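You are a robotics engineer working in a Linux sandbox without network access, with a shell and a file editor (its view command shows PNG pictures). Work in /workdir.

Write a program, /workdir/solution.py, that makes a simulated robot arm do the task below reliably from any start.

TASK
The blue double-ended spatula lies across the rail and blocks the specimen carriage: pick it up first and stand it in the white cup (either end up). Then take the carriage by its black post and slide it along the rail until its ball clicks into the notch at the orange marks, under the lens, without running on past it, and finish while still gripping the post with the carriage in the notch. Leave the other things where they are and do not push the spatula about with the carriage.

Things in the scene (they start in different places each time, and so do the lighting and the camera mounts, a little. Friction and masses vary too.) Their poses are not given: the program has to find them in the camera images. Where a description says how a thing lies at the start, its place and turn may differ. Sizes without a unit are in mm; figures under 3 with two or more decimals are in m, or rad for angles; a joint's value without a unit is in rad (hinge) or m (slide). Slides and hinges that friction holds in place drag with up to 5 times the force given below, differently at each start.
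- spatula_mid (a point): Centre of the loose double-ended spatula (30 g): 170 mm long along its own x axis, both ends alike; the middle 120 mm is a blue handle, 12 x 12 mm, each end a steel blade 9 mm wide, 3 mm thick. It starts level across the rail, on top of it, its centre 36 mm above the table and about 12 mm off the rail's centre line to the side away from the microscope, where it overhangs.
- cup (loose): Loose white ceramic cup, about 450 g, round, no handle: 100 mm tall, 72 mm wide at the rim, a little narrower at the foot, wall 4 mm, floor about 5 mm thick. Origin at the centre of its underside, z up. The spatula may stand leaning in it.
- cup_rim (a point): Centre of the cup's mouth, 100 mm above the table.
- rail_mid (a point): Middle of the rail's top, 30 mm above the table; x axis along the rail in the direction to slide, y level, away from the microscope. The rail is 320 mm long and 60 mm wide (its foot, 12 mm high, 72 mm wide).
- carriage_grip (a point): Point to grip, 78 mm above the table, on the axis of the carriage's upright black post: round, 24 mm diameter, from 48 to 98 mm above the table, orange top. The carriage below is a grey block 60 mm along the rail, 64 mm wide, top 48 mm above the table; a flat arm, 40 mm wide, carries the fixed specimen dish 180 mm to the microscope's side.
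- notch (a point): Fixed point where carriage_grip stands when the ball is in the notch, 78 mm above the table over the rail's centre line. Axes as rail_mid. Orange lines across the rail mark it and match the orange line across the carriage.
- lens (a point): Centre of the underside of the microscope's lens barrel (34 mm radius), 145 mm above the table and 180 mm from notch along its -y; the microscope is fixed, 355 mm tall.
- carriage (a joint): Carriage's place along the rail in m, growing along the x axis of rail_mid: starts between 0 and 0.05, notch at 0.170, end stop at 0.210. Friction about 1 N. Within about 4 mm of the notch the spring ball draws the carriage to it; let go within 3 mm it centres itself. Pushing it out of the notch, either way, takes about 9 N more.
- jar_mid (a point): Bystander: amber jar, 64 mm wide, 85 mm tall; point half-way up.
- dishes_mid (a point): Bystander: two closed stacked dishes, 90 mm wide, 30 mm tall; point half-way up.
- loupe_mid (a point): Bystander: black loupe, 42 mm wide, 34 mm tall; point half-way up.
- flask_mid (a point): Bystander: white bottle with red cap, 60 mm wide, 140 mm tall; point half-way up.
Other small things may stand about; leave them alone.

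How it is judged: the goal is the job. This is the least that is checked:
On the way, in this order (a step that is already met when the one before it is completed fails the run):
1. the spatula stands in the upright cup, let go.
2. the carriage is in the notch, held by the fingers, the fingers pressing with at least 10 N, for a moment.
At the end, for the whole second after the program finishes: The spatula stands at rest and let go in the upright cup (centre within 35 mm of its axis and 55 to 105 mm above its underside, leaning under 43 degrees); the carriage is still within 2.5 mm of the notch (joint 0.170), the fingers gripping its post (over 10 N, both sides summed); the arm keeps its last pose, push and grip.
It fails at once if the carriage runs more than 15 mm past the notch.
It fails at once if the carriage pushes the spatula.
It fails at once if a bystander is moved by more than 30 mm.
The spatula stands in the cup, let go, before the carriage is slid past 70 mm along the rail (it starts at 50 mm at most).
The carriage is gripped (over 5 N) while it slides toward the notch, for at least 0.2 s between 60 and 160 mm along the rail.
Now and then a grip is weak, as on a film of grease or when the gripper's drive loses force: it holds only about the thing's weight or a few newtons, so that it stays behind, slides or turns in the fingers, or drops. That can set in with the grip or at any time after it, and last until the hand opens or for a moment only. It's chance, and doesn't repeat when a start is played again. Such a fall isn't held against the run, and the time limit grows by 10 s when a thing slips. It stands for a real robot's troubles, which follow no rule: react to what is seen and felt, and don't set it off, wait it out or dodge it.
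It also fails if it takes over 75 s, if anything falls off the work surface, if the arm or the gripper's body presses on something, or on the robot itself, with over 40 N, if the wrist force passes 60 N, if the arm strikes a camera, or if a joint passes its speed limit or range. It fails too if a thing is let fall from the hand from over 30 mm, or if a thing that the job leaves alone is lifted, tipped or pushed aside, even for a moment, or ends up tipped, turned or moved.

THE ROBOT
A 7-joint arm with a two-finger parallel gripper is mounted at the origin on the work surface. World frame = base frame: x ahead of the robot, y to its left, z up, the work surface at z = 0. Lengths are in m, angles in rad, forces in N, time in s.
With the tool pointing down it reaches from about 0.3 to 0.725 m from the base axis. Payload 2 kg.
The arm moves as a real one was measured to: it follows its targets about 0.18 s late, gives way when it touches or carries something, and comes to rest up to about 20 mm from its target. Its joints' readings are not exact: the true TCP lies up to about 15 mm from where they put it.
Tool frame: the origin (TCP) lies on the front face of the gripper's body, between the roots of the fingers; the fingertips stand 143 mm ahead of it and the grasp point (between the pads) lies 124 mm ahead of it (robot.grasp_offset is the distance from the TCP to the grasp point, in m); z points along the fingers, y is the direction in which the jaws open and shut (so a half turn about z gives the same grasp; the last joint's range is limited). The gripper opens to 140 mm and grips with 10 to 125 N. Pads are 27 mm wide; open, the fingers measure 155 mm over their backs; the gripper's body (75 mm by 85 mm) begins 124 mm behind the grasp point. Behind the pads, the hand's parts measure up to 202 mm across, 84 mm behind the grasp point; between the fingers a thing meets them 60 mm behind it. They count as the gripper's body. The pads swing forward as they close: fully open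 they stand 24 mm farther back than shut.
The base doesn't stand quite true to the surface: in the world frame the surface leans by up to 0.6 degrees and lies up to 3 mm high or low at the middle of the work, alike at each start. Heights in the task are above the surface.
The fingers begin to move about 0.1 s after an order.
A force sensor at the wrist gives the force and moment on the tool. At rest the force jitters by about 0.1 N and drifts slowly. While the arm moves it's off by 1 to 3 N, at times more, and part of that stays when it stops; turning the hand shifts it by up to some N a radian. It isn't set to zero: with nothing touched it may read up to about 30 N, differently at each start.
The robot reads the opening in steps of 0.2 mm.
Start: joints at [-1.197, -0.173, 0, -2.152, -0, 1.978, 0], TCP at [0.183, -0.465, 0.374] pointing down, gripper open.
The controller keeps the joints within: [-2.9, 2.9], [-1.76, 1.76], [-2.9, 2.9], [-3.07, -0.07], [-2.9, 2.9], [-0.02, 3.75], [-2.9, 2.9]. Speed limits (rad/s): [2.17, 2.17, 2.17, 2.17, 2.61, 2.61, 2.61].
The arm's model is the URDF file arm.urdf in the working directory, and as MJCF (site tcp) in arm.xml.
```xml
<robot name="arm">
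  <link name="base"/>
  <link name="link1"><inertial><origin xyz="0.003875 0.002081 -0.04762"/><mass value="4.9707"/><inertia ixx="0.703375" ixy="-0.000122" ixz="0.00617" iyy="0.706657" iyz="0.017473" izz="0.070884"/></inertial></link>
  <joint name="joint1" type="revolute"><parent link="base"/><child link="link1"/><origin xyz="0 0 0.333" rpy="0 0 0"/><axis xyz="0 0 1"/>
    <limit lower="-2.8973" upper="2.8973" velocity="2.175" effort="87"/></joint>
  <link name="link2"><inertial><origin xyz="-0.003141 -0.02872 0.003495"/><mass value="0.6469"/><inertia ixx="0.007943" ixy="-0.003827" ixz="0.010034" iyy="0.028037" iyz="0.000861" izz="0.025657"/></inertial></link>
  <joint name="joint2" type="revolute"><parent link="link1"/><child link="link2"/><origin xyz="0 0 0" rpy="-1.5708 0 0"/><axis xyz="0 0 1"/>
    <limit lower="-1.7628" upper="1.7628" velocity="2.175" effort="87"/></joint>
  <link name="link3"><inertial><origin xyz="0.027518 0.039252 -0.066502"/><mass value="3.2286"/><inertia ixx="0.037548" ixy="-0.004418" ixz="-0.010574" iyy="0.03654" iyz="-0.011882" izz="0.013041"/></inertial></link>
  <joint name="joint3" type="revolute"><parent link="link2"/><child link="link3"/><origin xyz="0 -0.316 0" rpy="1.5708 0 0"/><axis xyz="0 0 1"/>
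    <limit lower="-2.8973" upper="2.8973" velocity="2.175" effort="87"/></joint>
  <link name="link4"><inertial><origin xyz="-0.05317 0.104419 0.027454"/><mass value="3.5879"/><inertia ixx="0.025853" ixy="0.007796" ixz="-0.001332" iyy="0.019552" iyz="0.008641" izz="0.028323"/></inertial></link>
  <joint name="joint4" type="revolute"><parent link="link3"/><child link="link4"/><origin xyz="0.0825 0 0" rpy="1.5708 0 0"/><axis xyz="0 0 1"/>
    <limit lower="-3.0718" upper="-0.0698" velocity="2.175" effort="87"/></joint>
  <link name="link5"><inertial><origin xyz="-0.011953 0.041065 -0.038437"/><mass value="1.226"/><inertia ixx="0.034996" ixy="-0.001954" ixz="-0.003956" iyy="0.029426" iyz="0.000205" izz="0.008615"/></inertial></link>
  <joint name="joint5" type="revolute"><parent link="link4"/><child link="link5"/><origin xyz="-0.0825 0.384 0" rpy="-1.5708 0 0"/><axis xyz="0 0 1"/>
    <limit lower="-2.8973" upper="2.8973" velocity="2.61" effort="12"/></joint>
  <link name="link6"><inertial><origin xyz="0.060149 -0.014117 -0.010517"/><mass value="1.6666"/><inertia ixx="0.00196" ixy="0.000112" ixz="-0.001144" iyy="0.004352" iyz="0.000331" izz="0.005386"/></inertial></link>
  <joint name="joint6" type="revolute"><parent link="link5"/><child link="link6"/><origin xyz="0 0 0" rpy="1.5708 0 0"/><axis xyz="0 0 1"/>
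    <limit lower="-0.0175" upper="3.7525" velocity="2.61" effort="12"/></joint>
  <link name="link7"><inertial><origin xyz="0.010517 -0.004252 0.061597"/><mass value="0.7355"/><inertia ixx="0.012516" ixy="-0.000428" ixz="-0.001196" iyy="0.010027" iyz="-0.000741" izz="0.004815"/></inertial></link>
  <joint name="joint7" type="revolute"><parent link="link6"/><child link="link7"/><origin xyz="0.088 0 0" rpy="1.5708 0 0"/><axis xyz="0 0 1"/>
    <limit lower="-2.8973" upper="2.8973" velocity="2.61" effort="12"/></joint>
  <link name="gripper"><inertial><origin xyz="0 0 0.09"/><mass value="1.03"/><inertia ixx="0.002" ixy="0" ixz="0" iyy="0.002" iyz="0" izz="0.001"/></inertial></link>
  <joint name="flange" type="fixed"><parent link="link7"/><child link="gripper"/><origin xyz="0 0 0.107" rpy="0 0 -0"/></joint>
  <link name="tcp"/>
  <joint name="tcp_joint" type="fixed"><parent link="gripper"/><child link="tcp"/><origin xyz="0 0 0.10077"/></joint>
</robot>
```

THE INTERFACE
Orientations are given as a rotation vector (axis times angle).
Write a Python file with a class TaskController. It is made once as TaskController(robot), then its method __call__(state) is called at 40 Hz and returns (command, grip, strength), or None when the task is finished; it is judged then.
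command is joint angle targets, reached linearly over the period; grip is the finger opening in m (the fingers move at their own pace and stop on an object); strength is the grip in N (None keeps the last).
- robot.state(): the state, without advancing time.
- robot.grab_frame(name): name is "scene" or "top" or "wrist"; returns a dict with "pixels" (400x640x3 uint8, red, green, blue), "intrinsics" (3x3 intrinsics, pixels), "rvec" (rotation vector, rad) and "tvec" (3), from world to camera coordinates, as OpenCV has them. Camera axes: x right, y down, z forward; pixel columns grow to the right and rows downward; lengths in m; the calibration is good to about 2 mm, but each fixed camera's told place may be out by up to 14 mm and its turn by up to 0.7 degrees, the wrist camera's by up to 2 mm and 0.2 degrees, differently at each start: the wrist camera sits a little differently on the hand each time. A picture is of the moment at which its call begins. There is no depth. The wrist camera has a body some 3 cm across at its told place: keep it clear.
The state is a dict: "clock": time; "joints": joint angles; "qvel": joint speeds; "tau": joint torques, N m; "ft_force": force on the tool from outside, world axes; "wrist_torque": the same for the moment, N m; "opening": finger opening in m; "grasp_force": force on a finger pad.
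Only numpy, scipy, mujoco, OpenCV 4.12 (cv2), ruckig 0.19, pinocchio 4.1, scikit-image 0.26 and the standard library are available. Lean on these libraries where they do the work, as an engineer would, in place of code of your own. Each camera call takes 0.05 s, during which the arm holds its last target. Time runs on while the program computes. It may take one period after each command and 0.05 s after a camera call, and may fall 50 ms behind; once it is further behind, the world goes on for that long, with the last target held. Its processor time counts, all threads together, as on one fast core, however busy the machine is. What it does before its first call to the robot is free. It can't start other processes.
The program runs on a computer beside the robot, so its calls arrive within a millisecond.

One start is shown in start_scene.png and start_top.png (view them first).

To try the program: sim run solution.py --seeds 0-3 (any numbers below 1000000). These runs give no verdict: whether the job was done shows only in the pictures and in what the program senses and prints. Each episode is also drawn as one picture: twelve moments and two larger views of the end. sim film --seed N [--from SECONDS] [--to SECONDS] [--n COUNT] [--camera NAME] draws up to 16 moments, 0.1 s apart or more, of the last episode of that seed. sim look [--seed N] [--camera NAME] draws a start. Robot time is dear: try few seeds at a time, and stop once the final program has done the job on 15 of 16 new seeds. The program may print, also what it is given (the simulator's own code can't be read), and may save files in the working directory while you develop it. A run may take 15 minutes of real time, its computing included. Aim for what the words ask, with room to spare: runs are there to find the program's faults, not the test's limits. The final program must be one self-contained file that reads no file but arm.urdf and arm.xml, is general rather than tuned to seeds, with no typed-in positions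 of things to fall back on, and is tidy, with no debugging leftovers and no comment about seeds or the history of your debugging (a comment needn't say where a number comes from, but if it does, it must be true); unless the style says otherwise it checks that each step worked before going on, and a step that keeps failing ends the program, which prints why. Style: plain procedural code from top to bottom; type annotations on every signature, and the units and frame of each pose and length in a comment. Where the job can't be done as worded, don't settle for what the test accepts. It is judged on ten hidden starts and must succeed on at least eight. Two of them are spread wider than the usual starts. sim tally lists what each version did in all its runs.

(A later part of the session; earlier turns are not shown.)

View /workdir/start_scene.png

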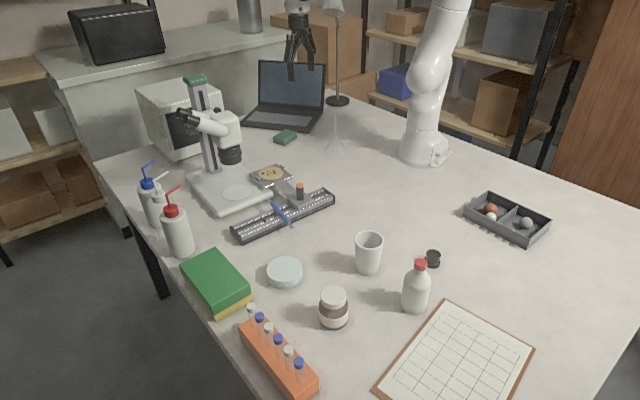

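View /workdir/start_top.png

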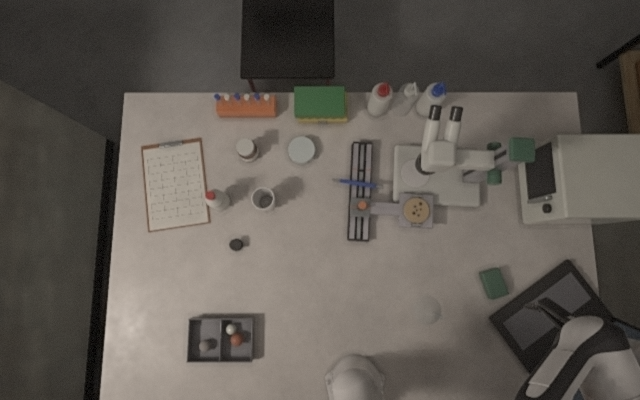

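```bash
cd /workdir && md5sum solution.py && wc -l solution.py && sim tally | tail -30
```

```bash
cd /workdir && sed -n 1,560p solution.py
```

```bash
cd /workdir && sed -n 560,1100p solution.py
```

```text
b3e563f8e182a727563937e73521a5a3  solution.py
1078 solution.py
version 1, dev/probe.py: 1 runs, on seeds 1; peak wrist force 2 N, highest fall 0 mm, largest shift of a thing to be left alone 0 mm
version 2, dev/probe2.py: 1 runs, on seeds 1; peak wrist force 2 N, highest fall 0 mm, largest shift of a thing to be left alone 0 mm
version 3, dev/wrap.py: 1 runs, on seeds 1; peak wrist force 13 N, highest fall 1 mm, largest shift of a thing to be left alone 0 mm
version 4, dev/wrap.py: 4 runs, on seeds 7,104,109,139; peak wrist force 11 N, highest fall 0 mm, largest shift of a thing to be left alone 0 mm
version 5, dev/fault.py: 4 runs, on seeds 2-5; peak wrist force 8 N, highest fall 86 mm, largest shift of a thing to be left alone 0 mm
version 6, dev/fault.py: 13 runs, on seeds 6,8,10-17; peak wrist force 12 N, highest fall 95 mm, largest shift of a thing to be left alone 5 mm
version 7, dev/wrap.py: 2 runs, on seeds 123,131; peak wrist force 7 N, highest fall 0 mm, largest shift of a thing to be left alone 0 mm
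The program as it stands hasn't run.
```

```text
"""Stand the spatula in the cup, then slide the specimen carriage into its notch.

Units are m, rad, N and s. "World" is the base frame as the joint readings give it: the wrist
camera's pose comes from the same readings, so their errors mostly cancel in what it sees close up.
The "hand" frame is the tool frame moved to the grasp point.
A Pose is (x, y, z, yaw, tilt): the grasp point in the world, the heading of the hand's x axis,
and the turn about the jaw axis that swings the fingers from straight down toward that heading.
Steps that take time are generators: they yield one command for each control period.
"""
from collections import deque
from collections.abc import Generator
from dataclasses import dataclass, field
from itertools import product
from typing import Any

import cv2
import mujoco
import numpy as np
import pinocchio
from scipy.interpolate import BPoly, CubicSpline
from scipy.ndimage import gaussian_filter1d
from scipy.optimize import least_squares
from scipy.spatial.transform import Rotation
from scipy.stats import theilslopes

Array = np.ndarray
Pose = np.ndarray
Command = tuple[Array, float, float]
Steps = Generator[Command, None, Any]

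# The robot.
MODEL = mujoco.MjModel.from_xml_path("arm.xml")
DATA = mujoco.MjData(MODEL)
JOINT_LOW, JOINT_HIGH = MODEL.jnt_range.T  # rad
PERIOD = 0.025  # s
GRASP_OFFSET = 0.124  # m, from the TCP along the tool's z
REACH = 0.83  # m from the base; things are not looked for beyond it
JOINT_SPEED = np.array([1.4] * 4 + [1.8] * 3)  # rad/s, the most a move asks for
JOINT_ACCELERATION = 4.0  # rad/s^2, likewise
STRENGTH = 50.0  # N
CLOSING_SPEED = 0.08  # m/s
FIRM_GRIP = 15.0  # N on a pad; less is a weak grip
TRIES = 5

# A model of the arm's servo: springs and dampers on the joints and on the tool, and dry friction.
JOINT_STIFFNESS = np.array([40.0, 30, 50, 25, 35, 25, 10])  # N m/rad
JOINT_DAMPING = np.array([4.0, 6, 5, 5, 3, 2, 1])  # N m s/rad
TOOL_STIFFNESS = np.array([400.0, 400, 400, 15, 15, 15])  # N/m and N m/rad
TOOL_DAMPING = np.array([37.0, 37, 37, 2, 2, 2])  # N s/m and N m s/rad
JOINT_FRICTION = np.array([0.65, 0.7, 0.55, 0.95, 0.75, 0.8, 0.45])  # N m
SERVO_DELAY = 4  # periods

# Sizes of the things, m. Heights are above the table.
HALF_SPATULA, HALF_HANDLE, HANDLE_WIDTH, SPATULA_HEIGHT = 0.085, 0.060, 0.012, 0.036
CUP_HEIGHT, CUP_FLOOR, CUP_RADIUS, CUP_MOUTH = 0.100, 0.005, 0.036, 0.032
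RAIL_LENGTH, RAIL_HEIGHT, CARRIAGE_HEIGHT = 0.320, 0.030, 0.048
POST_RADIUS, POST_HEIGHT, POST_GRIP_HEIGHT = 0.012, 0.098, 0.080
HOLD_OFFSET = 0.047  # from the spatula's centre to where it is held, so the fingers stay above the cup
TIP_ABOVE_CUP = 0.125  # above the cup's floor, where the aim is checked
SPATULA_OPENING, POST_OPENING = 0.044, 0.060
UP = np.array([0.0, 0.0, 1.0])

# Spheres that cover the hand at SPATULA_OPENING: x, y, z in the hand frame and radius, m.
HAND_SPHERES = np.array(
    [(sx * x, sy * y, z, radius)
     for x, y, z, radius in [(0.012, 0.023, 0.017, 0.002), (0.012, 0.029, 0.017, 0.002),
                             (0.010, 0.026, 0.004, 0.006), (0.010, 0.027, -0.010, 0.008),
                             (0.009, 0.028, -0.025, 0.012), (0.009, 0.040, -0.045, 0.018),
                             (0.009, 0.020, -0.065, 0.022), (0.009, 0.050, -0.070, 0.022),
                             (0.009, 0.025, -0.095, 0.025), (0.009, 0.068, -0.100, 0.025),
                             (0.020, 0.025, -0.140, 0.035), (0.000, 0.000, -0.200, 0.060)]
     for sx in (-1, 1) for sy in (-1, 1)] + [(-0.065, 0.023, -0.205, 0.035)])
WRIST_SPHERES = [("link7", 0.07), ("link6", 0.11)]  # body and radius about its origin, m


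class StepFailed(Exception):
    """A step did not work and the program cannot go on."""


@dataclass
class Arm:
    """The robot and what it was last told."""
    robot: Any
    state: dict
    pose: Pose  # where the hand is meant to be
    trail: deque  # the last few reference joint angles, rad, newest last
    trim: Array = field(default_factory=lambda: np.zeros(7))  # integral correction, rad
    opening: float = SPATULA_OPENING  # m
    compliant: bool = False  # True while the hand is tied to the rail: errors are then not fought
    camera_shift: dict = field(default_factory=dict)  # correction of a fixed camera's place, world, m


@dataclass
class View:
    """One picture and its camera."""
    pixels: Array  # RGB, white-balanced
    matrix: Array  # takes a world direction to homogeneous pixels
    centre: Array  # the camera's place, world, m
    fixed: bool


@dataclass
class Spatula:
    """The spatula's pose: in the world when it lies, in the hand frame when it is held."""
    centre: Array  # m
    axis: Array  # unit vector; when held, toward the free end


@dataclass
class Rail:
    """The rail's pose in the world."""
    mid: Array  # middle of its top, m
    heading: float  # of the direction to slide, rad


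@dataclass
class Scene:
    """What is known of the things that do not move by themselves."""
    rail: Rail
    post: Array  # centre of the post's top, world, m
    cup: Array  # centre of the cup's mouth, world, m
    bystanders: list = field(default_factory=list)  # rows as in obstacles()


# ---------------------------------------------------------------- geometry and kinematics

def level(heading: float) -> Array:
    """The level unit vector with this heading, world."""
    return np.array([np.cos(heading), np.sin(heading), 0.0])


def top_of(rail: Rail, height: float) -> float:
    """The world z (m) of something this high above the table beside the rail."""
    return rail.mid[2] - RAIL_HEIGHT + height


def hand_rotation(yaw: float, tilt: float) -> Array:
    """The hand's axes, as columns in the world."""
    ahead = level(yaw)
    return np.column_stack([ahead * np.cos(tilt) + UP * np.sin(tilt), level(yaw - np.pi / 2),
                            ahead * np.sin(tilt) - UP * np.cos(tilt)])


def forward(joints: Array) -> tuple[Array, Array]:
    """The grasp point (m) and the hand's axes, in the world. Leaves DATA at these joints."""
    DATA.qpos[:] = joints
    mujoco.mj_kinematics(MODEL, DATA)
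    mujoco.mj_comPos(MODEL, DATA)
    rotation = DATA.site_xmat[0].reshape(3, 3).copy()
    return DATA.site_xpos[0] + GRASP_OFFSET * rotation[:, 2], rotation


def jacobian(point: Array) -> Array:
    """The 6 x 7 Jacobian of a point of the hand (world, m) at the joints last given to forward()."""
    matrix = np.zeros((6, 7))
    mujoco.mj_jac(MODEL, DATA, matrix[:3], matrix[3:], point, MODEL.body("gripper").id)
    return matrix


def inverse(pose: Pose, joints: Array) -> tuple[Array, float]:
    """Joints for a pose, near the given ones and with the elbow upright, and the error left (m, rad)."""
    wanted = hand_rotation(*pose[3:])
    elbow = 0.05 * np.eye(7)[2]
    for _ in range(12):
        point, rotation = forward(joints)
        error = np.r_[pose[:3] - point, pinocchio.log3(wanted @ rotation.T), -elbow @ joints]
        if np.abs(error).max() < 1e-5:
            break
        matrix = np.vstack([jacobian(point), elbow])
        step = np.linalg.solve(matrix.T @ matrix + 1e-5 * np.eye(7), matrix.T @ error)
        joints = joints + step * min(1.0, 0.4 / np.abs(step).max())
    return joints, float(np.abs(error[:6]).max())


def trace(joints: Array, poses: list[Pose], count: int) -> tuple[Array, Array, float]:
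    """Poses and joints along the Bezier curve of these control poses, and the least margin (rad)
    to a joint limit or a straight wrist; the margin is negative if the arm cannot follow."""
    curve = BPoly(np.array(poses)[:, None], [0, 1])(np.linspace(0, 1, count))
    path, margin = [], np.inf
    for pose in curve:
        joints, error = inverse(pose, joints)
        path.append(joints)
        margin = min(margin, *(joints - JOINT_LOW), *(JOINT_HIGH - joints), 3.05 - joints[5])
        if error > 1e-3:
            margin = -1.0
    return curve, np.array(path), margin


# ---------------------------------------------------------------- motion

def servo(arm: Arm, reference: Array) -> Command:
    """The command that makes the joints follow the reference (rad) despite lag and friction: it leads
    by the stretch of the servo's springs that the motion needs, and feeds back the joints' error."""
    arm.trail.append(reference)
    speed = (reference - arm.trail[-2]) / PERIOD
    acceleration = (reference - 2 * arm.trail[-2] + arm.trail[-3]) / PERIOD ** 2
    error = np.zeros(7) if arm.compliant else arm.trail[0] - arm.state["joints"]
    arm.trim += 2.5 * PERIOD * np.clip(error, -0.01, 0.01)
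    forward(reference)
    tool = jacobian(DATA.site_xpos[0])
    torque = np.zeros(7)
    mujoco.mj_crb(MODEL, DATA)
    mujoco.mj_mulM(MODEL, DATA, torque, acceleration)
    torque += JOINT_DAMPING * speed + tool.T @ (TOOL_DAMPING * (tool @ speed))
    torque += 0.8 * JOINT_FRICTION * np.clip(speed / 0.02 + error / 0.003, -1, 1)
    stiffness = np.diag(JOINT_STIFFNESS) + tool.T @ (TOOL_STIFFNESS[:, None] * tool)
    target = arm.trail[-2] + arm.trim + 0.5 * error + np.linalg.solve(stiffness, torque)
    return np.clip(target, JOINT_LOW + 0.03, JOINT_HIGH - 0.03), arm.opening, STRENGTH


def hold(arm: Arm, seconds: float) -> Steps:
    """Stay at the pose; returns the mean wrist force (world, N) of the last 0.15 s."""
    forces = []
    for _ in range(round(seconds / PERIOD)):
        yield servo(arm, arm.trail[-1])
        forces.append(arm.state["ft_force"])
    return np.mean(forces[-6:], axis=0)


def move(arm: Arm, *poses: Pose, speed: float = 0.5, guard: float = 25.0, settle: float = 0.3) -> Steps:
    """Follow the Bezier curve from the present pose through these control poses, at up to `speed`
    (m/s). Stops and returns False if the wrist force changes by more than `guard` (N)."""
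    curve, path, margin = trace(arm.trail[-1], [arm.pose, *poses], 25)
    if margin < 0.03:
        raise StepFailed(f"the arm cannot reach the pose {np.round(poses[-1], 3)}")
    # Spread the curve's parameter so that the hand and the joints are about evenly busy along it.
    effort = np.hypot(np.linalg.norm(np.diff(curve[:, :3], axis=0), axis=1) / speed,
                      np.linalg.norm(np.diff(path, axis=0) / JOINT_SPEED, axis=1) / 2)
    progress = np.r_[0, np.cumsum(effort + 0.2 * effort.mean() + 1e-9)]
    spline = CubicSpline(progress / progress[-1], np.hstack([curve, path]))
    share = np.linspace(0, 1, 60)
    timing = np.polynomial.Polynomial([0, 0, 0, 10, -15, 6])  # least jerk
    rate = np.gradient(spline(timing(share)), share, axis=0)
    seconds = max(0.3, np.linalg.norm(rate[:, :3], axis=1).max() / speed,
                  np.abs(rate[:, 5:] / JOINT_SPEED).max(),
                  np.sqrt(np.abs(np.gradient(rate[:, 5:], share, axis=0)).max() / JOINT_ACCELERATION))
    samples = spline(timing(np.linspace(0, 1, int(seconds / PERIOD) + 2)))
    tare = force = np.array(arm.state["ft_force"])
    for index in range(1, len(samples) + round(settle / PERIOD)):
        sample = samples[min(index, len(samples) - 1)]
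        arm.pose = sample[:5]
        yield servo(arm, sample[5:])
        force = 0.6 * force + 0.4 * arm.state["ft_force"]
        if np.linalg.norm(force - tare) > guard:
            sample = samples[np.clip(index - SERVO_DELAY - 2, 0, len(samples) - 1)]
            arm.pose = sample[:5]
            arm.trail.extend([sample[5:]] * arm.trail.maxlen)
            yield from hold(arm, 0.2)
            return False
    return True


def travel(arm: Arm, *poses: Pose, speed: float = 0.5, settle: float = 0.3) -> Steps:
    """A move through free space."""
    if not (yield from move(arm, *poses, speed=speed, settle=settle)):
        raise StepFailed("the hand ran into something")


def shifted(pose: Pose, offset: Array) -> Pose:
    """The pose moved by an offset (world, m)."""
    return pose + np.r_[offset, 0.0, 0.0]


def raised(pose: Pose, height: float) -> Pose:
    """The pose moved straight up to at least this height (world z, m)."""
    return shifted(pose, UP * max(0.0, height - pose[2]))


def is_empty(arm: Arm) -> bool:
    """Whether the fingers have shut on nothing."""
    return arm.state["opening"] < 0.004


def is_gripping(arm: Arm, width: float) -> bool:
    """Whether the fingers press firmly on something of this width (m); the pads give by about 2 mm."""
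    return abs(arm.state["opening"] + 0.002 - width) < 0.005 and arm.state["grasp_force"] > FIRM_GRIP


def open_to(arm: Arm, opening: float) -> Steps:
    """Open the fingers to this width (m)."""
    arm.opening = opening
    yield from hold(arm, 0.4)


def grip(arm: Arm, width: float) -> Steps:
    """Get a firm grip on the thing of this width (m) between the fingers, opening and closing again
    if the grip is weak. Returns whether that worked."""
    for _ in range(TRIES):
        if is_gripping(arm, width) or is_empty(arm):
            break
        if arm.opening == 0.0:
            print("The grip is weak: gripping again.")
            yield from open_to(arm, width + 0.02)
        while arm.opening > width - 0.004:
            arm.opening -= CLOSING_SPEED * PERIOD
            yield from hold(arm, PERIOD)
        arm.opening = 0.0
        yield from hold(arm, 0.35)
    return is_gripping(arm, width)


# ---------------------------------------------------------------- pictures

def grab(arm: Arm, name: str) -> View:
    """Take a picture."""
    frame = arm.robot.grab_frame(name)
    rotation = Rotation.from_rotvec(frame["rvec"]).as_matrix()
    pixels = frame["pixels"].astype(np.float32)
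    sparse = pixels[::8, ::8] + 1
    pixels /= np.median(sparse / sparse.mean(axis=2, keepdims=True), axis=(0, 1))
    centre = -rotation.T @ frame["tvec"] + arm.camera_shift.get(name, 0.0)
    return View(pixels, frame["intrinsics"] @ rotation, centre, name != "wrist")


def project(view: View, points: Array) -> Array:
    """The pixels of world points (m)."""
    image = (points - view.centre) @ view.matrix.T
    return image[..., :2] / image[..., 2:]


def on_plane(view: View, pixels: Array, height: float) -> Array:
    """The world points (m) at this height that are seen at these pixels."""
    rays = np.insert(pixels, 2, 1.0, axis=-1) @ np.linalg.inv(view.matrix).T
    return view.centre + rays * (height - view.centre[2]) / rays[..., 2:]


def lookup(image: Array, pixels: Array) -> Array:
    """The image's values at a 2-D array of pixels."""
    return cv2.remap(image, pixels.astype(np.float32), None, cv2.INTER_LINEAR,
                     borderMode=cv2.BORDER_REPLICATE)


def grid(origin: Array, heading: float, along: Array, across: Array) -> Array:
    """A level grid of world points (m) about the origin, indexed [along the heading, to its left]."""
    return origin + along[:, None, None] * level(heading) + across[:, None] * level(heading + np.pi / 2)


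def shade(view: View) -> Array:
    """Log brightness, so that contrasts do not depend on the light."""
    return np.log(cv2.cvtColor(view.pixels, cv2.COLOR_RGB2GRAY) + 15)


def blueness(view: View) -> Array:
    """About 0.3 on the spatula's handle and 0 on grey."""
    red, green, blue = cv2.split(view.pixels)
    return (blue - np.maximum(red, green)) / (blue + 20)


def orangeness(view: View) -> Array:
    """About 0.3 on orange, and 0 on grey and on red."""
    red, green, blue = cv2.split(view.pixels)
    return np.maximum(np.minimum(red - green, 2.5 * (green - blue)), 0) / (red + 20)


def best_spot(points: Array, score: Array, near: Array, reach: float) -> tuple[Array, float]:
    """The grid point (world, m) that scores highest within `reach` (m) of `near`, and its score."""
    allowed = (np.linalg.norm(points - near, axis=2) < reach) & (np.linalg.norm(points[..., :2], axis=2) < REACH)
    score = np.where(allowed, score, -np.inf)
    best = np.unravel_index(score.argmax(), score.shape)
    return points[best], float(score[best])


def find_disc(view: View, image: Array, near: Array, reach: float, radius: float) -> tuple[Array, float]:
    """The centre (world, m) and the contrast of the level disc of this radius (m) that stands out
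    most in the image, at the height of `near` and within `reach` (m) of it."""
    step = radius / 12
    span = np.arange(-reach - 2 * radius, reach + 2 * radius, step)
    points = grid(near, 0.0, span, span)
    distance = np.hypot(*np.mgrid[-20:21, -20:21])
    inside, outside = distance <= 12, (distance > 12) & (distance <= 20)
    score = cv2.filter2D(lookup(image, project(view, points)), -1,
                         inside / inside.sum() - outside / outside.sum())
    return best_spot(points, score, near, reach)


def find_post(view: View, near: Array, reach: float) -> Array:
    """The centre of the post's orange top (world, m), at the height of `near` and within `reach` (m)."""
    post, contrast = find_disc(view, orangeness(view), near, reach, POST_RADIUS)
    if contrast < 0.04:
        raise StepFailed("the carriage's post is not to be seen")
    return post


def find_cup(view: View, near: Array, reach: float) -> Array:
    """The rough centre (world, m) of the best light ring of the cup's size that is dark inside and
    has table round it, at the height of `near` and within `reach` (m) of it."""
    step = 0.003
    span = np.arange(-reach - 0.045, reach + 0.045, step)
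    points = grid(near, 0.0, span, span)
    plan = lookup(shade(view), project(view, points))
    plan -= np.median(plan)
    score = np.zeros_like(plan)
    for angle in np.linspace(0, 2 * np.pi, 24, endpoint=False):
        inner, rim, outer = (
            cv2.warpAffine(plan, np.c_[np.eye(2), level(angle)[:2] * radius / step], plan.shape,
                           borderMode=cv2.BORDER_REPLICATE) for radius in (0.027, 0.034, 0.041))
        score += np.clip(rim - inner, -0.15, 0.4) + np.clip(rim - outer, -0.03, 0.08)
        score -= np.clip(-rim, 0, 1) + np.minimum(np.abs(outer), 0.5) / 2
    return best_spot(points, score, near, reach)[0]


def measure_cup(view: View, near: Array) -> Array | None:
    """The centre of the cup's mouth (world, m) in a wrist view, within about 12 mm of `near`. It fits
    the rim as a thin bright ring, which shadows do not mimic; its apparent size gives its height."""
    spokes = np.array([level(angle) for angle in np.linspace(0, 2 * np.pi, 48, endpoint=False)])
    radii = np.arange(0.010, 0.060, 0.0002)
    image, centre, radius = shade(view), near, (CUP_MOUTH + CUP_RADIUS) / 2
    for slack, growth in ((0.012, 0.002), (0.003, 0.001), (0.001, 0.0005)):  # search ranges, m
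        pixels = project(view, centre + spokes[:, None] * radii[:, None])
        profiles = gaussian_filter1d(lookup(image, pixels), 3)
        ridge = sum(np.tanh((profiles - np.roll(profiles, gap, axis=1)) / 0.1) for gap in (-19, 19)) / 2
        moves = np.linspace(-slack, slack, 17)
        rings = np.array(list(product(moves, moves, radius + np.linspace(-growth, growth, 11))))
        columns = np.rint((rings[:, :2] @ spokes[:, :2].T + rings[:, 2:] - radii[0]) / 0.0002).astype(int)
        scores = ridge[np.arange(len(spokes)), columns].mean(axis=1)
        *offset, radius = rings[scores.argmax()]
        centre = centre + (*offset, 0.0)
    if scores.max() < 0.45 or project(view, centre + spokes * CUP_RADIUS).min() < 0:
        return None
    return view.centre + (centre - view.centre) * (CUP_MOUTH + CUP_RADIUS) / 2 / radius


def find_bystanders(top: View, side: View, rail: Rail) -> list[tuple]:
    """The bystanders on the cup's side of the rail, each told by its colour, as obstacle rows."""
    red, green, blue = cv2.split(top.pixels)
    scarlet = red > 1.35 * np.maximum(green, blue)
    pale_blue = np.minimum(green, blue) > 1.025 * red
    red, green, blue = cv2.split(side.pixels)
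    darkness = np.percentile(shade(side), 75) - shade(side)
    amber = (red > 1.1 * green) & (red < 1.35 * green) & (darkness > 0.35)
    black = (red < 1.1 * green) & (darkness > 0.55)
    kinds = [  # view, mask, least contrast; height and radius of the patch, and of the thing, m
        (top, scarlet, 0.3, 0.135, 0.014, 0.140, 0.030),  # bottle
        (side, amber, 0.15, 0.040, 0.036, 0.085, 0.032),  # jar
        (top, pale_blue, 0.4, 0.030, 0.045, 0.030, 0.045),  # dishes
        (side, black, 0.45, 0.017, 0.028, 0.034, 0.021)]  # loupe
    middle = (rail.mid + 0.42 * level(rail.heading + np.pi / 2))[:2]
    rows = []
    for view, mask, least, patch_height, patch_radius, height, radius in kinds:
        near = np.r_[middle, top_of(rail, patch_height)]
        spot, contrast = find_disc(view, mask.astype(np.float32), near, 0.36, patch_radius)
        if contrast > least:
            rows.append((*spot[:2], 0.0, 0.0, 0.0, radius + 0.008, top_of(rail, height)))
    return rows


def rail_heading(view: View, post: Array, headings: Array) -> float:
    """Which of the headings (world, rad) shows the rail's two dark slots running on from the post,
    given by its top (world, m)."""
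    image = shade(view)
    foot = post - UP * (POST_HEIGHT - RAIL_HEIGHT)
    scores = []
    for heading in headings:
        lanes = grid(foot, heading, np.arange(0.04, 0.21, 0.004), np.array([-0.02, -0.01, 0.01, 0.02]))
        strips = lookup(image, project(view, lanes))
        scores.append(np.clip(strips[:, [0, 3]] - strips[:, [1, 2]], -0.4, 0.4).mean())
    if max(scores) < 0.1:
        raise StepFailed("the rail is not to be seen")
    return float(headings[np.argmax(scores)])


def rail_between_ends(view: View, rail: Rail, reach: float) -> Rail:
    """The rail moved along itself, by up to `reach` (m), to lie between its two dark end caps in a
    wrist view; their apparent distance gives its height."""
    step = 0.00025
    along = np.arange(-0.175 - reach, 0.175 + reach, step)
    strip = grid(rail.mid, rail.heading, along, np.linspace(-0.026, -0.018, 7))
    slope = gaussian_filter1d(lookup(shade(view), project(view, strip)).mean(axis=1), 3, order=1)
    rise, fall = np.sqrt(np.maximum(slope, 0)), np.sqrt(np.maximum(-slope, 0))
    lengths = range(int(0.94 * RAIL_LENGTH / step), int(1.06 * RAIL_LENGTH / step))
    length = max(lengths, key=lambda count: (rise[:-count] * fall[count:]).max())
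    start = int((rise[:-length] * fall[length:]).argmax())
    mid = rail.mid + level(rail.heading) * (along[start] + length * step / 2)
    return Rail(view.centre + (mid - view.centre) * RAIL_LENGTH / (length * step), rail.heading)


def measure_rail(view: View, post: Array, heading: float) -> tuple[Rail, Array]:
    """The rail and the post's top (world, m) in a wrist view, from rough values of both."""
    post = find_post(view, post, 0.06)
    heading = rail_heading(view, post, heading + np.radians(np.arange(-6, 6, 0.5)))
    foot = post - UP * (POST_HEIGHT - RAIL_HEIGHT)
    along, across = np.arange(0.04, 0.205, 0.002), np.arange(-0.02, 0.02, 0.00025)
    slope = gaussian_filter1d(lookup(shade(view), project(view, grid(foot, heading, along, across))),
                              3, order=1)
    gap = 110  # grid steps between the outer edges of the two slots
    centres = across[(slope[:, gap:] - slope[:, :-gap]).argmax(axis=1) + gap // 2]
    turn, offset = theilslopes(centres, along)[:2]
    origin = foot + level(heading + np.pi / 2) * offset
    rail = rail_between_ends(view, Rail(origin + level(heading + turn) * 0.075, heading + turn), 0.04)
    return rail, find_post(view, on_plane(view, project(view, post), top_of(rail, POST_HEIGHT)), 0.03)


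def orange_line(arm: Arm, rail: Rail, height: float, ahead: float, reach: float) -> float:
    """Take a wrist picture and find the orange line that lies this high above the table, `ahead` of
    the hand give or take `reach` (all m). Returns its place, m along the rail from its middle."""
    view = grab(arm, "wrist")
    rail = rail_between_ends(view, rail, 0.005)
    hand = (forward(arm.state["joints"])[0] - rail.mid) @ level(rail.heading)
    along = hand + ahead + np.arange(-reach, reach, 0.00025)
    strip = grid(np.r_[rail.mid[:2], top_of(rail, height)], rail.heading, along,
                 np.linspace(-0.028, -0.020, 7))
    red, _, blue = lookup(view.pixels, project(view, strip)).mean(axis=1).T
    warmth = gaussian_filter1d((red - blue) / (red + 20), 4)
    warmth -= np.median(warmth)
    if warmth.max() < 0.03:
        raise StepFailed("an orange line on the rail or the carriage is not to be seen")
    weights = np.maximum(warmth - warmth.max() / 2, 0) * (np.abs(along - along[warmth.argmax()]) < 0.005)
    return float(np.average(along, weights=weights))


def blue_bars(view: View) -> list[tuple[Array, float]]:
    """Each blue patch of moderate size, as its two ends (2 x 2) and its width, in pixels."""
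    blue = blueness(view)
    mask = cv2.GaussianBlur(blue, (0, 0), 0.8) > (0.07 if view.fixed else 0.10)
    count, labels, stats, _ = cv2.connectedComponentsWithStats(mask.astype(np.uint8))
    bars = []
    for label in range(1, count):
        left, top, columns, rows, area = stats[label]
        if not 20 < area < 6000:
            continue
        window = np.s_[top:top + rows, left:left + columns]
        values = blue[window] * (labels[window] == label)
        peak = np.percentile(values[values > 0], 80)
        points = np.argwhere(values > peak / 2)[:, ::-1] + (left, top)
        if peak < 0.11 or len(points) < 10:
            continue
        centre = points.mean(axis=0)
        spread, axes = np.linalg.eigh(np.cov(points.T))
        along = (points - centre) @ axes[:, 1]
        span = np.arange(along.min() - 3, along.max() + 3, 0.1)
        line = centre + span[:, None] * axes[:, 1]
        profile = lookup(blue, line[:, None] + np.arange(-1, 2)[:, None] * axes[:, 0]).mean(axis=1)
        inside = np.flatnonzero(profile > min(peak, profile.max()) / 2)
        if len(inside) > 30:
            bars.append((line[inside[[0, -1]]], float(np.sqrt(12 * spread[0]))))
    return bars


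def bar_near(view: View, point: Array, reach: float) -> Array | None:
    """The ends (pixels) of the longest thin blue patch seen within `reach` (m) of a world point."""
    pixel = project(view, point)
    scale = np.linalg.norm(view.matrix[0] - view.matrix[2] * (view.matrix[0] @ view.matrix[2]))
    scale /= (point - view.centre) @ view.matrix[2]  # pixels per m at the point
    found = [ends for ends, width in blue_bars(view) if width < 0.028 * scale
             and np.linalg.norm(np.linspace(*ends, 20) - pixel, axis=1).min() < reach * scale]
    return max(found, key=lambda ends: np.linalg.norm(ends[1] - ends[0]), default=None)


def spot_spatula(view: View, height: float) -> Array | None:
    """The centre (world, m) of the blue patch in reach that is most like a handle at this height."""
    best, least = None, 0.06
    for ends, width in blue_bars(view):
        points = on_plane(view, ends, height)
        length = np.linalg.norm(points[1] - points[0])
        centre = points.mean(axis=0)
        mismatch = abs(length - 2 * HALF_HANDLE)
        slim = width < 0.33 * np.linalg.norm(ends[1] - ends[0])
        if slim and mismatch < least and centre[0] > 0.1 and np.hypot(*centre[:2]) < REACH:
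            best, least = centre, mismatch
    return best
```

```text
    return best


def handle_ends(view: View, spatula: Spatula) -> Array:
    """The pixels at which the two ends of the handle's outline appear, for a spatula in the world."""
    ends = spatula.centre + np.outer([-HALF_HANDLE, HALF_HANDLE], spatula.axis)
    side = np.cross(UP, spatula.axis)
    side /= np.linalg.norm(side) + 1e-9
    corners = np.array([a * side + b * np.cross(spatula.axis, side) for a in (-1, 1) for b in (-1, 1)])
    pixels = project(view, ends)
    along = (pixels[1] - pixels[0]) / np.linalg.norm(pixels[1] - pixels[0])
    beyond = (project(view, ends[:, None] + 0.004 * corners) - pixels[:, None]) @ along
    return pixels + np.outer([beyond[0].min(), beyond[1].max()], along)


def measure_spatula(views: list[View], near: Array, table: float) -> Spatula | None:
    """The lying spatula in the world, near a rough centre (m) and above the table (world z, m).
    The last view, from the wrist, gives its place; the others mainly tell whether it slopes."""
    seen = [(view, ends) for view in views if (ends := bar_near(view, near, 0.06)) is not None]
    if not seen or seen[-1][0] is not views[-1]:
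        return None

    def spatula(x: Array) -> Spatula:
        return Spatula(x[:3], level(x[3]) * np.cos(x[4]) + UP * np.sin(x[4]))

    def misfit(x: Array, slope_doubt: float) -> Array:
        errors = [x[4] / slope_doubt]
        for view, ends in seen:
            model = handle_ends(view, spatula(x))
            along = (model[1] - model[0]) / np.linalg.norm(model[1] - model[0])
            first, second = model - ends[::1 if (ends[1] - ends[0]) @ along > 0 else -1]
            place, length, turn = (4.0, 4.0, 1.0) if view.fixed else (2.0, 0.7, 0.7)  # doubts, pixels
            errors += [*(first + second) / 2 / (0.5 if view is views[-1] else place),
                       (second - first) @ along / length, (second - first) @ (along[::-1] * (-1, 1)) / turn]
        return np.array(errors)

    first, second = on_plane(views[-1], seen[-1][1], max(near[2], table + 0.01))
    lowest = np.array([-np.inf, -np.inf, table, -np.inf, -np.inf])
    fit = np.r_[(first + second) / 2, np.arctan2(*(second - first)[1::-1]), 0.0]
    for slope_doubt in (0.5, 0.005):  # a slope too small to be real is taken as level
        fit = least_squares(misfit, fit, args=(slope_doubt,), bounds=(lowest, np.inf), loss="soft_l1",
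                            x_scale="jac", max_nfev=25).x
        if abs(fit[4]) > 0.08:
            break
    return spatula(fit)


def held_bar(arm: Arm, view: View) -> Array | None:
    """The ends (pixels) of what shows of the handle in the fingers, the free end last.
    None if the free end does not stand clear of the fingers in this view."""
    point, _ = forward(arm.state["joints"])
    ends = bar_near(view, point, 0.05)
    if ends is None:
        return None
    distances = np.linalg.norm(ends - project(view, point), axis=1)
    ends = ends[np.argsort(distances)]
    clear = distances.max() > 18 if view.fixed else ends[1, 1] < project(view, point)[1] - 28
    return ends if clear else None


def in_world(arm: Arm, held: Spatula) -> Spatula:
    """A held spatula's pose in the world."""
    point, rotation = forward(arm.state["joints"])
    return Spatula(point + rotation @ held.centre, rotation @ held.axis)


def is_seated(arm: Arm, held: Spatula, view: View) -> bool:
    """Whether a wrist view shows the handle's free end where this pose in the hand puts it."""
    ends = held_bar(arm, view)
    return ends is not None and np.linalg.norm(ends[1] - handle_ends(view, in_world(arm, held))[1]) < 5.0


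def measure_held(arm: Arm, held: Spatula, views: list[View], turn_doubt: float) -> Spatula | None:
    """The spatula in the hand frame, after it may have slid between the pads and turned by about
    `turn_doubt` (rad) from its last known pose there."""
    seen = [(view, ends) for view in views if (ends := held_bar(arm, view)) is not None]
    if not seen:
        return None
    angle = np.arctan2(held.axis[2], -held.axis[0])
    overhang = held.centre @ held.axis
    pivot = (held.centre - overhang * held.axis) * (1, 0, 1)

    def spatula(x: Array) -> Spatula:
        turn, along, across, sideways = x
        axis = np.array([-np.cos(angle + turn), 0.0, np.sin(angle + turn)])
        return Spatula(pivot + (overhang + along) * axis + (axis[2] * across, sideways, -axis[0] * across), axis)

    def misfit(x: Array) -> Array:
        errors = list(x / (turn_doubt, 0.010, 0.003, 0.002))
        for view, ends in seen:
            model = handle_ends(view, in_world(arm, spatula(x)))
            along = (model[1] - model[0]) / np.linalg.norm(model[1] - model[0])
            place, turn = (3.0, 1.0) if view.fixed else (1.0, 5.0)  # doubts, pixels
            errors += [*(model[1] - ends[1]) / place, (ends[1] - ends[0]) @ (along[::-1] * (-1, 1)) / turn]
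        return np.array(errors)

    possible = np.array([np.pi, 0.05, 0.012, 0.003])
    fits = [least_squares(misfit, [turn, 0, 0, 0], bounds=(-possible, possible), loss="soft_l1",
                          x_scale=possible, max_nfev=30) for turn in (0.01, turn_doubt)]
    return spatula(min(fits, key=lambda fit: fit.cost).x)


# ---------------------------------------------------------------- planning

def obstacles(scene: Scene) -> Array:
    """Rounded boxes that stand on the table, as rows of: centre x and y (world), heading,
    half length, half width, radius added all round, world z of the top; m and rad. The cup is last."""
    rail = scene.rail
    post = (scene.post - rail.mid) @ level(rail.heading)
    parts = [  # centre along and to the left of the rail's middle, half sizes, radius, height; m
        (0.0, 0.0, 0.167, 0.030, 0.0, RAIL_HEIGHT),
        (0.0, 0.0, 0.167, 0.036, 0.0, 0.012),  # the rail's foot
        (post, 0.0, 0.030, 0.032, 0.0, CARRIAGE_HEIGHT),
        (post, 0.0, 0.0, 0.0, POST_RADIUS + 0.002, POST_HEIGHT),
        (post, -0.08, 0.020, 0.050, 0.0, CARRIAGE_HEIGHT),  # the carriage's arm
        (post, -0.18, 0.055, 0.055, 0.0, 0.060),  # the specimen dish
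        (0.07, -0.25, 0.092, 0.145, 0.0, 0.025),  # the microscope's base
        (0.115, -0.27, 0.105, 0.145, 0.0, 0.310),  # its head
        (0.07, -0.35, 0.060, 0.065, 0.0, 0.355)]  # its column
    rows = [(*(rail.mid + x * level(rail.heading) + y * level(rail.heading + np.pi / 2))[:2], rail.heading,
             *sizes, top_of(rail, height)) for x, y, *sizes, height in parts]
    return np.array(rows + scene.bystanders + [(*scene.cup[:2], 0, 0, 0, CUP_RADIUS + 0.002, scene.cup[2])])


def clearance(joints: Array, boxes: Array, table: float) -> float:
    """The least distance (m) from the hand and wrist to the boxes and to the table (world z)."""
    point, rotation = forward(joints)
    centres = np.vstack([point + HAND_SPHERES[:, :3] @ rotation.T,
                         *(DATA.body(name).xpos for name, _ in WRIST_SPHERES)])
    radii = np.r_[HAND_SPHERES[:, 3], [radius for _, radius in WRIST_SPHERES]]
    x, y, heading, half_x, half_y, rounding, top = boxes.T
    local = (centres[:, :1] - x + 1j * (centres[:, 1:2] - y)) * np.exp(-1j * heading)
    out_x, out_y = np.abs(local.real) - half_x, np.abs(local.imag) - half_y
    beside = np.hypot(np.maximum(out_x, 0), np.maximum(out_y, 0)) + np.minimum(np.maximum(out_x, out_y), 0)
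    beside, above = beside - rounding, centres[:, 2:] - top
    gaps = np.hypot(np.maximum(beside, 0), np.maximum(above, 0)) + np.minimum(np.maximum(beside, above), 0)
    return float((np.minimum(gaps.min(axis=1), centres[:, 2] - table) - radii).min())


def look_pose(scene: Scene, point: Array, height: float) -> Pose:
    """The hand straight down at this world z (m), within easy reach and off the microscope, with the
    point (world, m) in the part of the wrist picture that the fingers leave clear."""
    bearing = np.arctan2(point[1], point[0])
    place = level(bearing) * np.clip(np.hypot(*point[:2]), 0.35, 0.65) + 0.07 * level(bearing + np.pi / 2)
    left = level(scene.rail.heading + np.pi / 2)
    place += left * max(0.0, (scene.rail.mid - place) @ left)
    return np.r_[place[:2], height, bearing + np.pi / 2, 0.0]


def rail_pose(rail: Rail, point: Array, height: float) -> Pose:
    """The hand straight down over a point (world, m), this high (m) above the table, with its jaws
    along the rail and its camera on the microscope's side."""
    return np.r_[point[:2], top_of(rail, height), rail.heading + np.pi / 2, 0.0]


def grasp_pose(spatula: Spatula, angle: float, depth: float) -> Pose:
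    """The pose that holds the handle near its back end, the fingers leaning toward the free end by
    `angle` (rad) from square and the handle `depth` (m) ahead of the grasp point."""
    bearing = np.arctan2(spatula.centre[1], spatula.centre[0])
    yaw = bearing + np.angle(-(spatula.axis[0] + 1j * spatula.axis[1]) * np.exp(-1j * bearing))
    tilt = -np.arcsin(spatula.axis[2]) - angle
    point = spatula.centre - HOLD_OFFSET * spatula.axis - depth * hand_rotation(yaw, tilt)[:, 2]
    return np.r_[point, yaw, tilt]


def hover_pose(grasp: Pose) -> Pose:
    """The pose above and behind a grasp from which the whole handle shows between the fingers."""
    return shifted(grasp, 0.05 * UP - 0.05 * hand_rotation(*grasp[3:])[:, 2])


def way_to(start: Pose, goal: Pose) -> list[Pose]:
    """Control poses to the goal that do the travelling and turning up high and upright."""
    height = max(start[2], goal[2] + 0.02)
    return [np.r_[pose[:2], height, pose[3], 0.0] for pose in (start, goal)] + [goal]


def plan_grasp(arm: Arm, scene: Scene, spatula: Spatula, ends: tuple[int, ...]) -> tuple[Spatula, Pose]:
    """The spatula with its axis toward the free end, and the grasp. The more the fingers lean now,
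    the less the hand has to tip at the cup; `ends` are the signs of the axis to consider."""
    boxes = obstacles(scene)
    table = top_of(scene.rail, 0.0)
    underside = spatula.centre[2] - abs(spatula.axis[2]) * HALF_HANDLE - HANDLE_WIDTH / 2
    if underside < table + 0.010:
        table = underside
    options = []
    for sign, angle in product(ends, np.radians([35, 30, 25, 20, 15, 10, 5])):
        option = Spatula(spatula.centre, sign * spatula.axis)
        hover = hover_pose(grasp_pose(option, angle, 0.0))
        _, path, margin = trace(arm.trail[-1], [arm.pose, *way_to(arm.pose, hover)], 8)
        if margin < 0.1:
            continue
        on_the_way = min(clearance(joints, boxes, table) for joints in path[1:])
        for depth in np.arange(0.004, 0.0195, 0.0015):
            pose = grasp_pose(option, angle, depth)
            _, (*_, joints), margin = trace(path[-1], [hover, pose], 2)
            gap = min(clearance(joints, boxes, table), on_the_way - 0.005)
            if margin > 0.1:
                room = 400 * min(gap, 0.001) + 30 * min(gap, 0.006)
                merit = room + angle - 15 * depth - 0.05 * abs(pose[3] - arm.pose[3])
                options.append((merit, gap, option, pose))
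    if not options:
        raise StepFailed("the spatula lies out of reach")
    _, gap, option, pose = max(options, key=lambda entry: entry[0])
    if gap < -0.004:
        raise StepFailed("there is no room for the fingers where the spatula lies")
    return option, pose


def cup_pose(held: Spatula, cup: Array, yaw: float, tip_height: float) -> Pose:
    """The pose that holds the spatula nearly upright, aimed through the middle of the cup, its lower
    tip this high (m) above the cup's floor. A slight lean spares the hand some tilt."""
    upright = np.pi / 2 - np.arctan2(held.axis[2], -held.axis[0])
    tilt = upright - np.clip(upright - np.radians(45), 0, np.radians(13))
    rotation = hand_rotation(yaw, tilt)
    axis = rotation @ held.axis
    tip = cup - UP * 0.05 + axis * (CUP_FLOOR + tip_height - CUP_HEIGHT + 0.05) / axis[2]
    return np.r_[tip - rotation @ (held.centre + HALF_SPATULA * held.axis), yaw, tilt]


def plan_carry(arm: Arm, scene: Scene, held: Spatula) -> list[Pose]:
    """Control poses from here to above the cup, with the heading that leaves most room there."""
    boxes = obstacles(scene)[:-1]
    bearing = np.arctan2(scene.cup[1], scene.cup[0])
    options = []
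    for yaw in bearing + np.radians([45, 60, 75, 90, 105, -45, -60, -75, -90, -105]):
        above = cup_pose(held, scene.cup, yaw, TIP_ABOVE_CUP)
        poses = way_to(arm.pose, above)
        _, path, margin = trace(arm.trail[-1], [arm.pose, *poses], 12)
        low = cup_pose(held, scene.cup, yaw, 0.0)
        _, descent, descent_margin = trace(path[-1], [above, low], 3)
        margin = min(margin, descent_margin, trace(descent[-1], [low, hover_pose(low)], 2)[2])
        if margin > 0.08:
            gap = min(clearance(joints, boxes, top_of(scene.rail, 0.0)) for joints in [*path[4:], *descent])
            merit = 40 * min(gap, 0.04) + 2 * min(margin, 0.3) - 0.2 * abs(yaw - arm.pose[3])
            options.append((merit, gap, poses))
    best = max(options, key=lambda entry: entry[0], default=None)
    if best is None or best[1] < -0.005:
        raise StepFailed("there is no clear way to bring the spatula over the cup")
    return best[2]


# ---------------------------------------------------------------- the job

def survey(arm: Arm) -> Steps:
    """Find the things from the top camera, then measure the cup and the rail from close up.
    Returns the scene and the spatula's rough centre (world, m)."""
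    top, side = grab(arm, "top"), grab(arm, "scene")
    centre = spot_spatula(top, SPATULA_HEIGHT)
    if centre is None:
        raise StepFailed("the spatula is not to be seen")
    post = find_post(top, np.r_[centre[:2], POST_HEIGHT], 0.18)
    heading = rail_heading(top, post, np.arctan2(*(centre - post)[1::-1]) + np.radians(np.arange(-40, 40)))
    cup = find_cup(top, np.r_[(centre + 0.25 * level(heading + np.pi / 2))[:2], CUP_HEIGHT], 0.45)
    scene = Scene(Rail(np.r_[centre[:2], RAIL_HEIGHT], heading), post, cup)

    over_cup = look_pose(scene, cup, 0.24)
    high = np.r_[0.8 * arm.pose[:2], 0.55, arm.pose[3:]]  # clears the microscope
    yield from travel(arm, high, raised(over_cup, 0.5), over_cup, speed=0.7, settle=0.4)
    cup_view = grab(arm, "wrist")
    scene.cup = measure_cup(cup_view, find_cup(cup_view, cup, 0.06))
    if scene.cup is None:
        raise StepFailed("the cup is not to be seen")

    beside_rail = post + 0.06 * level(heading) + 0.07 * level(heading + np.pi / 2)
    yield from travel(arm, rail_pose(scene.rail, beside_rail, 0.19), settle=0.4)
    view = grab(arm, "wrist")
    scene.rail, scene.post = measure_rail(view, post, heading)
    rim = top_of(scene.rail, CUP_HEIGHT)
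    scene.cup = on_plane(cup_view, project(cup_view, scene.cup), np.clip(scene.cup[2], rim - 0.007, rim + 0.003))
    ends = bar_near(view, centre, 0.06)
    if ends is None:
        raise StepFailed("the spatula is not to be seen from the wrist")
    centre = on_plane(view, ends, top_of(scene.rail, SPATULA_HEIGHT)).mean(axis=0)

    # Shift each fixed camera sideways so that it sees the spatula where the wrist camera does.
    for name, camera in (("top", top), ("scene", side)):
        ends = bar_near(camera, centre, 0.06)
        if ends is not None:
            ray, wanted = on_plane(camera, ends, centre[2]).mean(axis=0) - camera.centre, centre - camera.centre
            arm.camera_shift[name] = wanted - ray * (wanted @ ray) / (ray @ ray)
            camera.centre += arm.camera_shift[name]
    scene.bystanders = find_bystanders(top, side, scene.rail)
    return scene, centre


def search_spatula(arm: Arm, scene: Scene) -> Steps:
    """Find a spatula that got away and bring the wrist camera over it. Returns its rough centre
    (world, m). If the arm hides it, the hand goes up, and then aside."""
    overhead = np.r_[arm.pose[:2], 0.33, arm.pose[3], 0.0]
    aside = np.r_[0.38 * level(np.arctan2(scene.cup[1], scene.cup[0]) + 0.8)[:2], 0.35, arm.pose[3], 0.0]
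    for pose in (None, overhead, aside):
        if pose is not None:
            yield from travel(arm, *way_to(arm.pose, pose))
        for name in ("top", "wrist", "scene"):
            centre = spot_spatula(grab(arm, name), top_of(scene.rail, 0.02))
            if centre is not None:
                look = look_pose(scene, centre - 0.05 * level(scene.rail.heading), 0.21)
                yield from travel(arm, *way_to(arm.pose, look), settle=0.4)
                return centre
    raise StepFailed("the spatula got away and is not to be seen")


def reach_spatula(arm: Arm, scene: Scene, centre: Array) -> Steps:
    """Put the open fingers round the spatula that lies in view near this world point (m).
    Returns its pose in the world, or None if the fingers did not get there."""
    table = top_of(scene.rail, 0.0)
    views = [grab(arm, name) for name in ("scene", "top", "wrist")]
    spatula = measure_spatula(views, centre, table)
    if spatula is None:
        return None
    spatula, grasp = plan_grasp(arm, scene, spatula, (1, -1))
    yield from travel(arm, *way_to(arm.pose, hover_pose(grasp)), settle=0.4)
    closer = measure_spatula(views + [grab(arm, "wrist")], spatula.centre, table)
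    if closer is not None:
        spatula, grasp = plan_grasp(arm, scene, closer, (int(np.sign(closer.axis @ spatula.axis)),))

    near = shifted(grasp, 0.015 * UP)
    if not (yield from move(arm, hover_pose(grasp), near, speed=0.15, guard=8.0, settle=0.15)):
        return None
    sink = 0.003 if spatula.centre[2] < table + 0.015 else 0.0  # on the table, feel for it with the fingertips
    if not (yield from move(arm, shifted(grasp, -sink * UP), speed=0.04, guard=5.0)):
        yield from travel(arm, shifted(arm.pose, 0.002 * UP))
    return spatula if arm.pose[2] < grasp[2] + 0.009 else None


def lift_spatula(arm: Arm, spatula: Spatula) -> Steps:
    """Grip the spatula (world) and lift it a little. Returns its pose in the hand frame, or None,
    having put it down again, if it does not come along as it should."""
    if not (yield from grip(arm, HANDLE_WIDTH)):
        return None
    point, rotation = forward(arm.state["joints"])
    axis = spatula.axis @ rotation * (1, 0, 1)
    held = Spatula((spatula.centre - point) @ rotation * (1, 0, 1), axis / np.linalg.norm(axis))
    held = measure_held(arm, held, [grab(arm, "wrist")], 0.02)
    if held is None:
        return None
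    grasp = arm.pose
    yield from travel(arm, shifted(grasp, 0.02 * UP), speed=0.1, settle=0.2)
    if is_gripping(arm, HANDLE_WIDTH) and is_seated(arm, held, grab(arm, "wrist")):
        return held
    if not is_empty(arm):
        yield from move(arm, shifted(grasp, 0.002 * UP), speed=0.05, guard=5.0)
    return None


def enters_cup(arm: Arm, held: Spatula, cup: Array) -> bool:
    """False if the wrist camera shows the lowered handle passing before or behind the cup, whose mouth
    is at this world point (m). Inside the cup it shows down to the near rim, or to its own end."""
    view = grab(arm, "wrist")
    ends = held_bar(arm, view)
    near_rim = project(view, cup - CUP_MOUTH * level(arm.pose[3]))
    expected_row = max(near_rim[1], handle_ends(view, in_world(arm, held))[1, 1])
    return ends is None or abs(ends[1, 1] - expected_row) < 20


def touch_down(arm: Arm, lowest: Pose) -> Steps:
    """Lower the hand toward this pose until what it holds is felt to stand on something."""
    tare = yield from hold(arm, 0.15)
    for _ in range(TRIES):
        if (yield from move(arm, lowest, speed=0.03, guard=3.0, settle=0.1)):
            return
        if (yield from hold(arm, 0.1))[2] - tare[2] > 1.5:
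            return


def stand_spatula(arm: Arm, scene: Scene, held: Spatula) -> Steps:
    """Carry the held spatula (hand frame) to the cup and lower it onto the cup's floor, aiming anew
    whenever it has shifted in the fingers. Returns early if it drops."""
    yield from travel(arm, *plan_carry(arm, scene, held), speed=0.35)
    for _ in range(2 * TRIES):
        if is_empty(arm):
            return
        view = grab(arm, "wrist")
        cup = measure_cup(view, scene.cup) if arm.pose[4] > 0.5 else None  # else the fingers hide it
        if cup is not None and np.linalg.norm(cup - scene.cup) < 0.018:
            scene.cup = cup
        if not is_seated(arm, held, view):
            print("The spatula has shifted in the fingers: aiming anew.")
            held = measure_held(arm, held, [grab(arm, "scene"), grab(arm, "top"), view], 1.0) or held
        above, low, floor = (cup_pose(held, scene.cup, arm.pose[3], height)
                             for height in (TIP_ABOVE_CUP, 0.012, -0.008))
        if np.linalg.norm(above[:3] - arm.pose[:3]) < 0.015 and abs(above[4] - arm.pose[4]) < 0.1:
            yield from move(arm, above, above, low, speed=0.13, guard=6.0, settle=0.15)
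            if arm.pose[2] < low[2] + 0.008 and enters_cup(arm, held, scene.cup):
                yield from touch_down(arm, floor)
                return
        yield from travel(arm, above, speed=0.2)
    raise StepFailed("the spatula would not go into the cup")


def is_in_cup(arm: Arm, scene: Scene) -> Steps:
    """Look straight down into the cup; returns whether the spatula stands in it."""
    yield from travel(arm, *way_to(arm.pose, look_pose(scene, scene.cup, 0.26)))
    view = grab(arm, "wrist")
    ends = bar_near(view, scene.cup, CUP_MOUTH - HANDLE_WIDTH / 2)
    if ends is None:
        return False
    first, second = on_plane(view, ends, scene.cup[2])
    steep = np.linalg.norm(first - second) < 0.1  # lying across the rim it would show its full length
    return steep and np.linalg.norm((first + second) / 2 - scene.cup) < 0.045


def clear_rail(arm: Arm, scene: Scene, centre: Array) -> Steps:
    """Get the spatula, which lies in view near this world point (m), to stand in the cup."""
    for attempt in range(TRIES):
        if attempt:
            centre = yield from search_spatula(arm, scene)
        spatula = yield from reach_spatula(arm, scene, centre)
        held = None if spatula is None else (yield from lift_spatula(arm, spatula))
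        if held is not None:
            yield from stand_spatula(arm, scene, held)
        yield from open_to(arm, SPATULA_OPENING)
        if arm.pose[2] < scene.cup[2] + 0.1:  # back off, unless it dropped while the hand was up
            yield from travel(arm, hover_pose(arm.pose), speed=0.2, settle=0.1)
        if held is not None and (yield from is_in_cup(arm, scene)):
            return
        print("The spatula did not come along." if held is None else "The spatula is not in the cup.")
    raise StepFailed("the spatula could not be stood in the cup")


def reach_post(arm: Arm, scene: Scene) -> Steps:
    """Put the open fingers before and behind the post, so that pushing needs no friction."""
    arm.opening = POST_OPENING
    above = rail_pose(scene.rail, scene.post, 0.15)
    yield from travel(arm, *way_to(arm.pose, above), settle=0.4)
    for _ in range(TRIES):
        scene.rail, scene.post = measure_rail(grab(arm, "wrist"), scene.post, scene.rail.heading)
        grasp = rail_pose(scene.rail, scene.post, POST_GRIP_HEIGHT)
        if (yield from move(arm, raised(grasp, above[2] - 0.02), grasp, speed=0.12, guard=8.0)):
            return
        yield from travel(arm, above, speed=0.15, settle=0.4)
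    raise StepFailed("the fingers cannot get down beside the post")


def creep(arm: Arm, velocity: Array) -> Command:
    """One period of moving the pose at this velocity (world, m/s)."""
    arm.pose = shifted(arm.pose, velocity * PERIOD)
    return servo(arm, inverse(arm.pose, arm.trail[-1])[0])


def push(arm: Arm, direction: Array, distance: float, tare: Array) -> Steps:
    """Move the hand nearly `distance` (m) in a world direction, slowing toward the end; `tare` is the
    idle wrist force (world, N). Stops as soon as the notch catches the carriage, before the push
    could lift the ball out again, or if the grip weakens or something resists."""
    places = [forward(arm.state["joints"])[0] @ direction]  # m along the direction
    goal = places[0] + distance
    speed, drag, limit = 0.0, 0.0, 8.0  # m/s, N, N
    while (left := goal - places[-1]) > 0.0012 and is_gripping(arm, 2 * POST_RADIUS):
        drag += 0.25 * ((tare - arm.state["ft_force"]) @ direction - drag)
        if left > 0.008:  # nearer than this, the limit stays a little above the drag of plain sliding
            limit = np.clip(drag + 2.5, 8.0, 15.0)
        caught = left < 0.008 and places[-1] - places[0] > 0.001 and places[-1] - places[-6:][0] < 0.0002
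        if caught or drag > limit or arm.pose[:3] @ direction - places[-1] > 0.035:
            break
        speed = min(speed + 0.15 * PERIOD, 0.06, 0.008 + 1.5 * left)
        yield creep(arm, speed * direction)
        places.append(forward(arm.state["joints"])[0] @ direction)
    yield from hold(arm, 0.2)


def relax(arm: Arm, direction: Array, tare: Array) -> Steps:
    """Give way in a world direction until the hand no longer pushes along it, so that the ball can
    centre the carriage; `tare` is the idle wrist force (world, N)."""
    force = 0.0
    for _ in range(round(0.8 / PERIOD)):
        force += 0.4 * ((arm.state["ft_force"] - tare) @ direction - force)
        yield creep(arm, 0.004 * force * direction)
    yield from hold(arm, 0.2)


def slide_carriage(arm: Arm, scene: Scene) -> Steps:
    """Slide the carriage into the notch and keep hold of it."""
    yield from reach_post(arm, scene)
    notch = orange_line(arm, scene.rail, RAIL_HEIGHT, 0.145, 0.06)  # m along the rail from its middle
    along = level(scene.rail.heading)
    tare = yield from hold(arm, 0.2)
    arm.compliant = True
    for _ in range(3 * TRIES):
        if not (yield from grip(arm, 2 * POST_RADIUS)):
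            raise StepFailed("the fingers get no firm grip on the post")
        left = notch - orange_line(arm, scene.rail, CARRIAGE_HEIGHT, 0.0, 0.025)  # m still to go
        if left > 0.045:  # stop short and look again
            yield from push(arm, along, left - 0.03, tare)
        elif abs(left) > 0.0022:
            yield from push(arm, np.sign(left) * along, abs(left), tare)
            yield from relax(arm, along, tare)
        else:
            yield from hold(arm, 0.1)
            if is_gripping(arm, 2 * POST_RADIUS):
                print(f"Done: the carriage is held {abs(left) * 1000:.1f} mm from the marks.")
                return
    raise StepFailed("the carriage would not settle in the notch")


def do_job(arm: Arm) -> Steps:
    """The whole job."""
    scene, centre = yield from survey(arm)
    yield from clear_rail(arm, scene, centre)
    yield from slide_carriage(arm, scene)


class TaskController:
    """Runs the job's steps, one command at each call."""

    def __init__(self, robot: Any) -> None:
        state = robot.state()
        point, rotation = forward(state["joints"])
        pose = np.r_[point, np.arctan2(rotation[1, 0], rotation[0, 0]), 0.0]
        joints, _ = inverse(pose, np.array(state["joints"]))
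        self.arm = Arm(robot, state, pose, deque([joints] * (SERVO_DELAY + 1), maxlen=SERVO_DELAY + 1))
        self.steps = do_job(self.arm)

    def __call__(self, state: dict) -> Command | None:
        self.arm.state = state
        try:
            return next(self.steps, None)
        except StepFailed as reason:
            print(f"Stopping: {reason}.")
            return None
```

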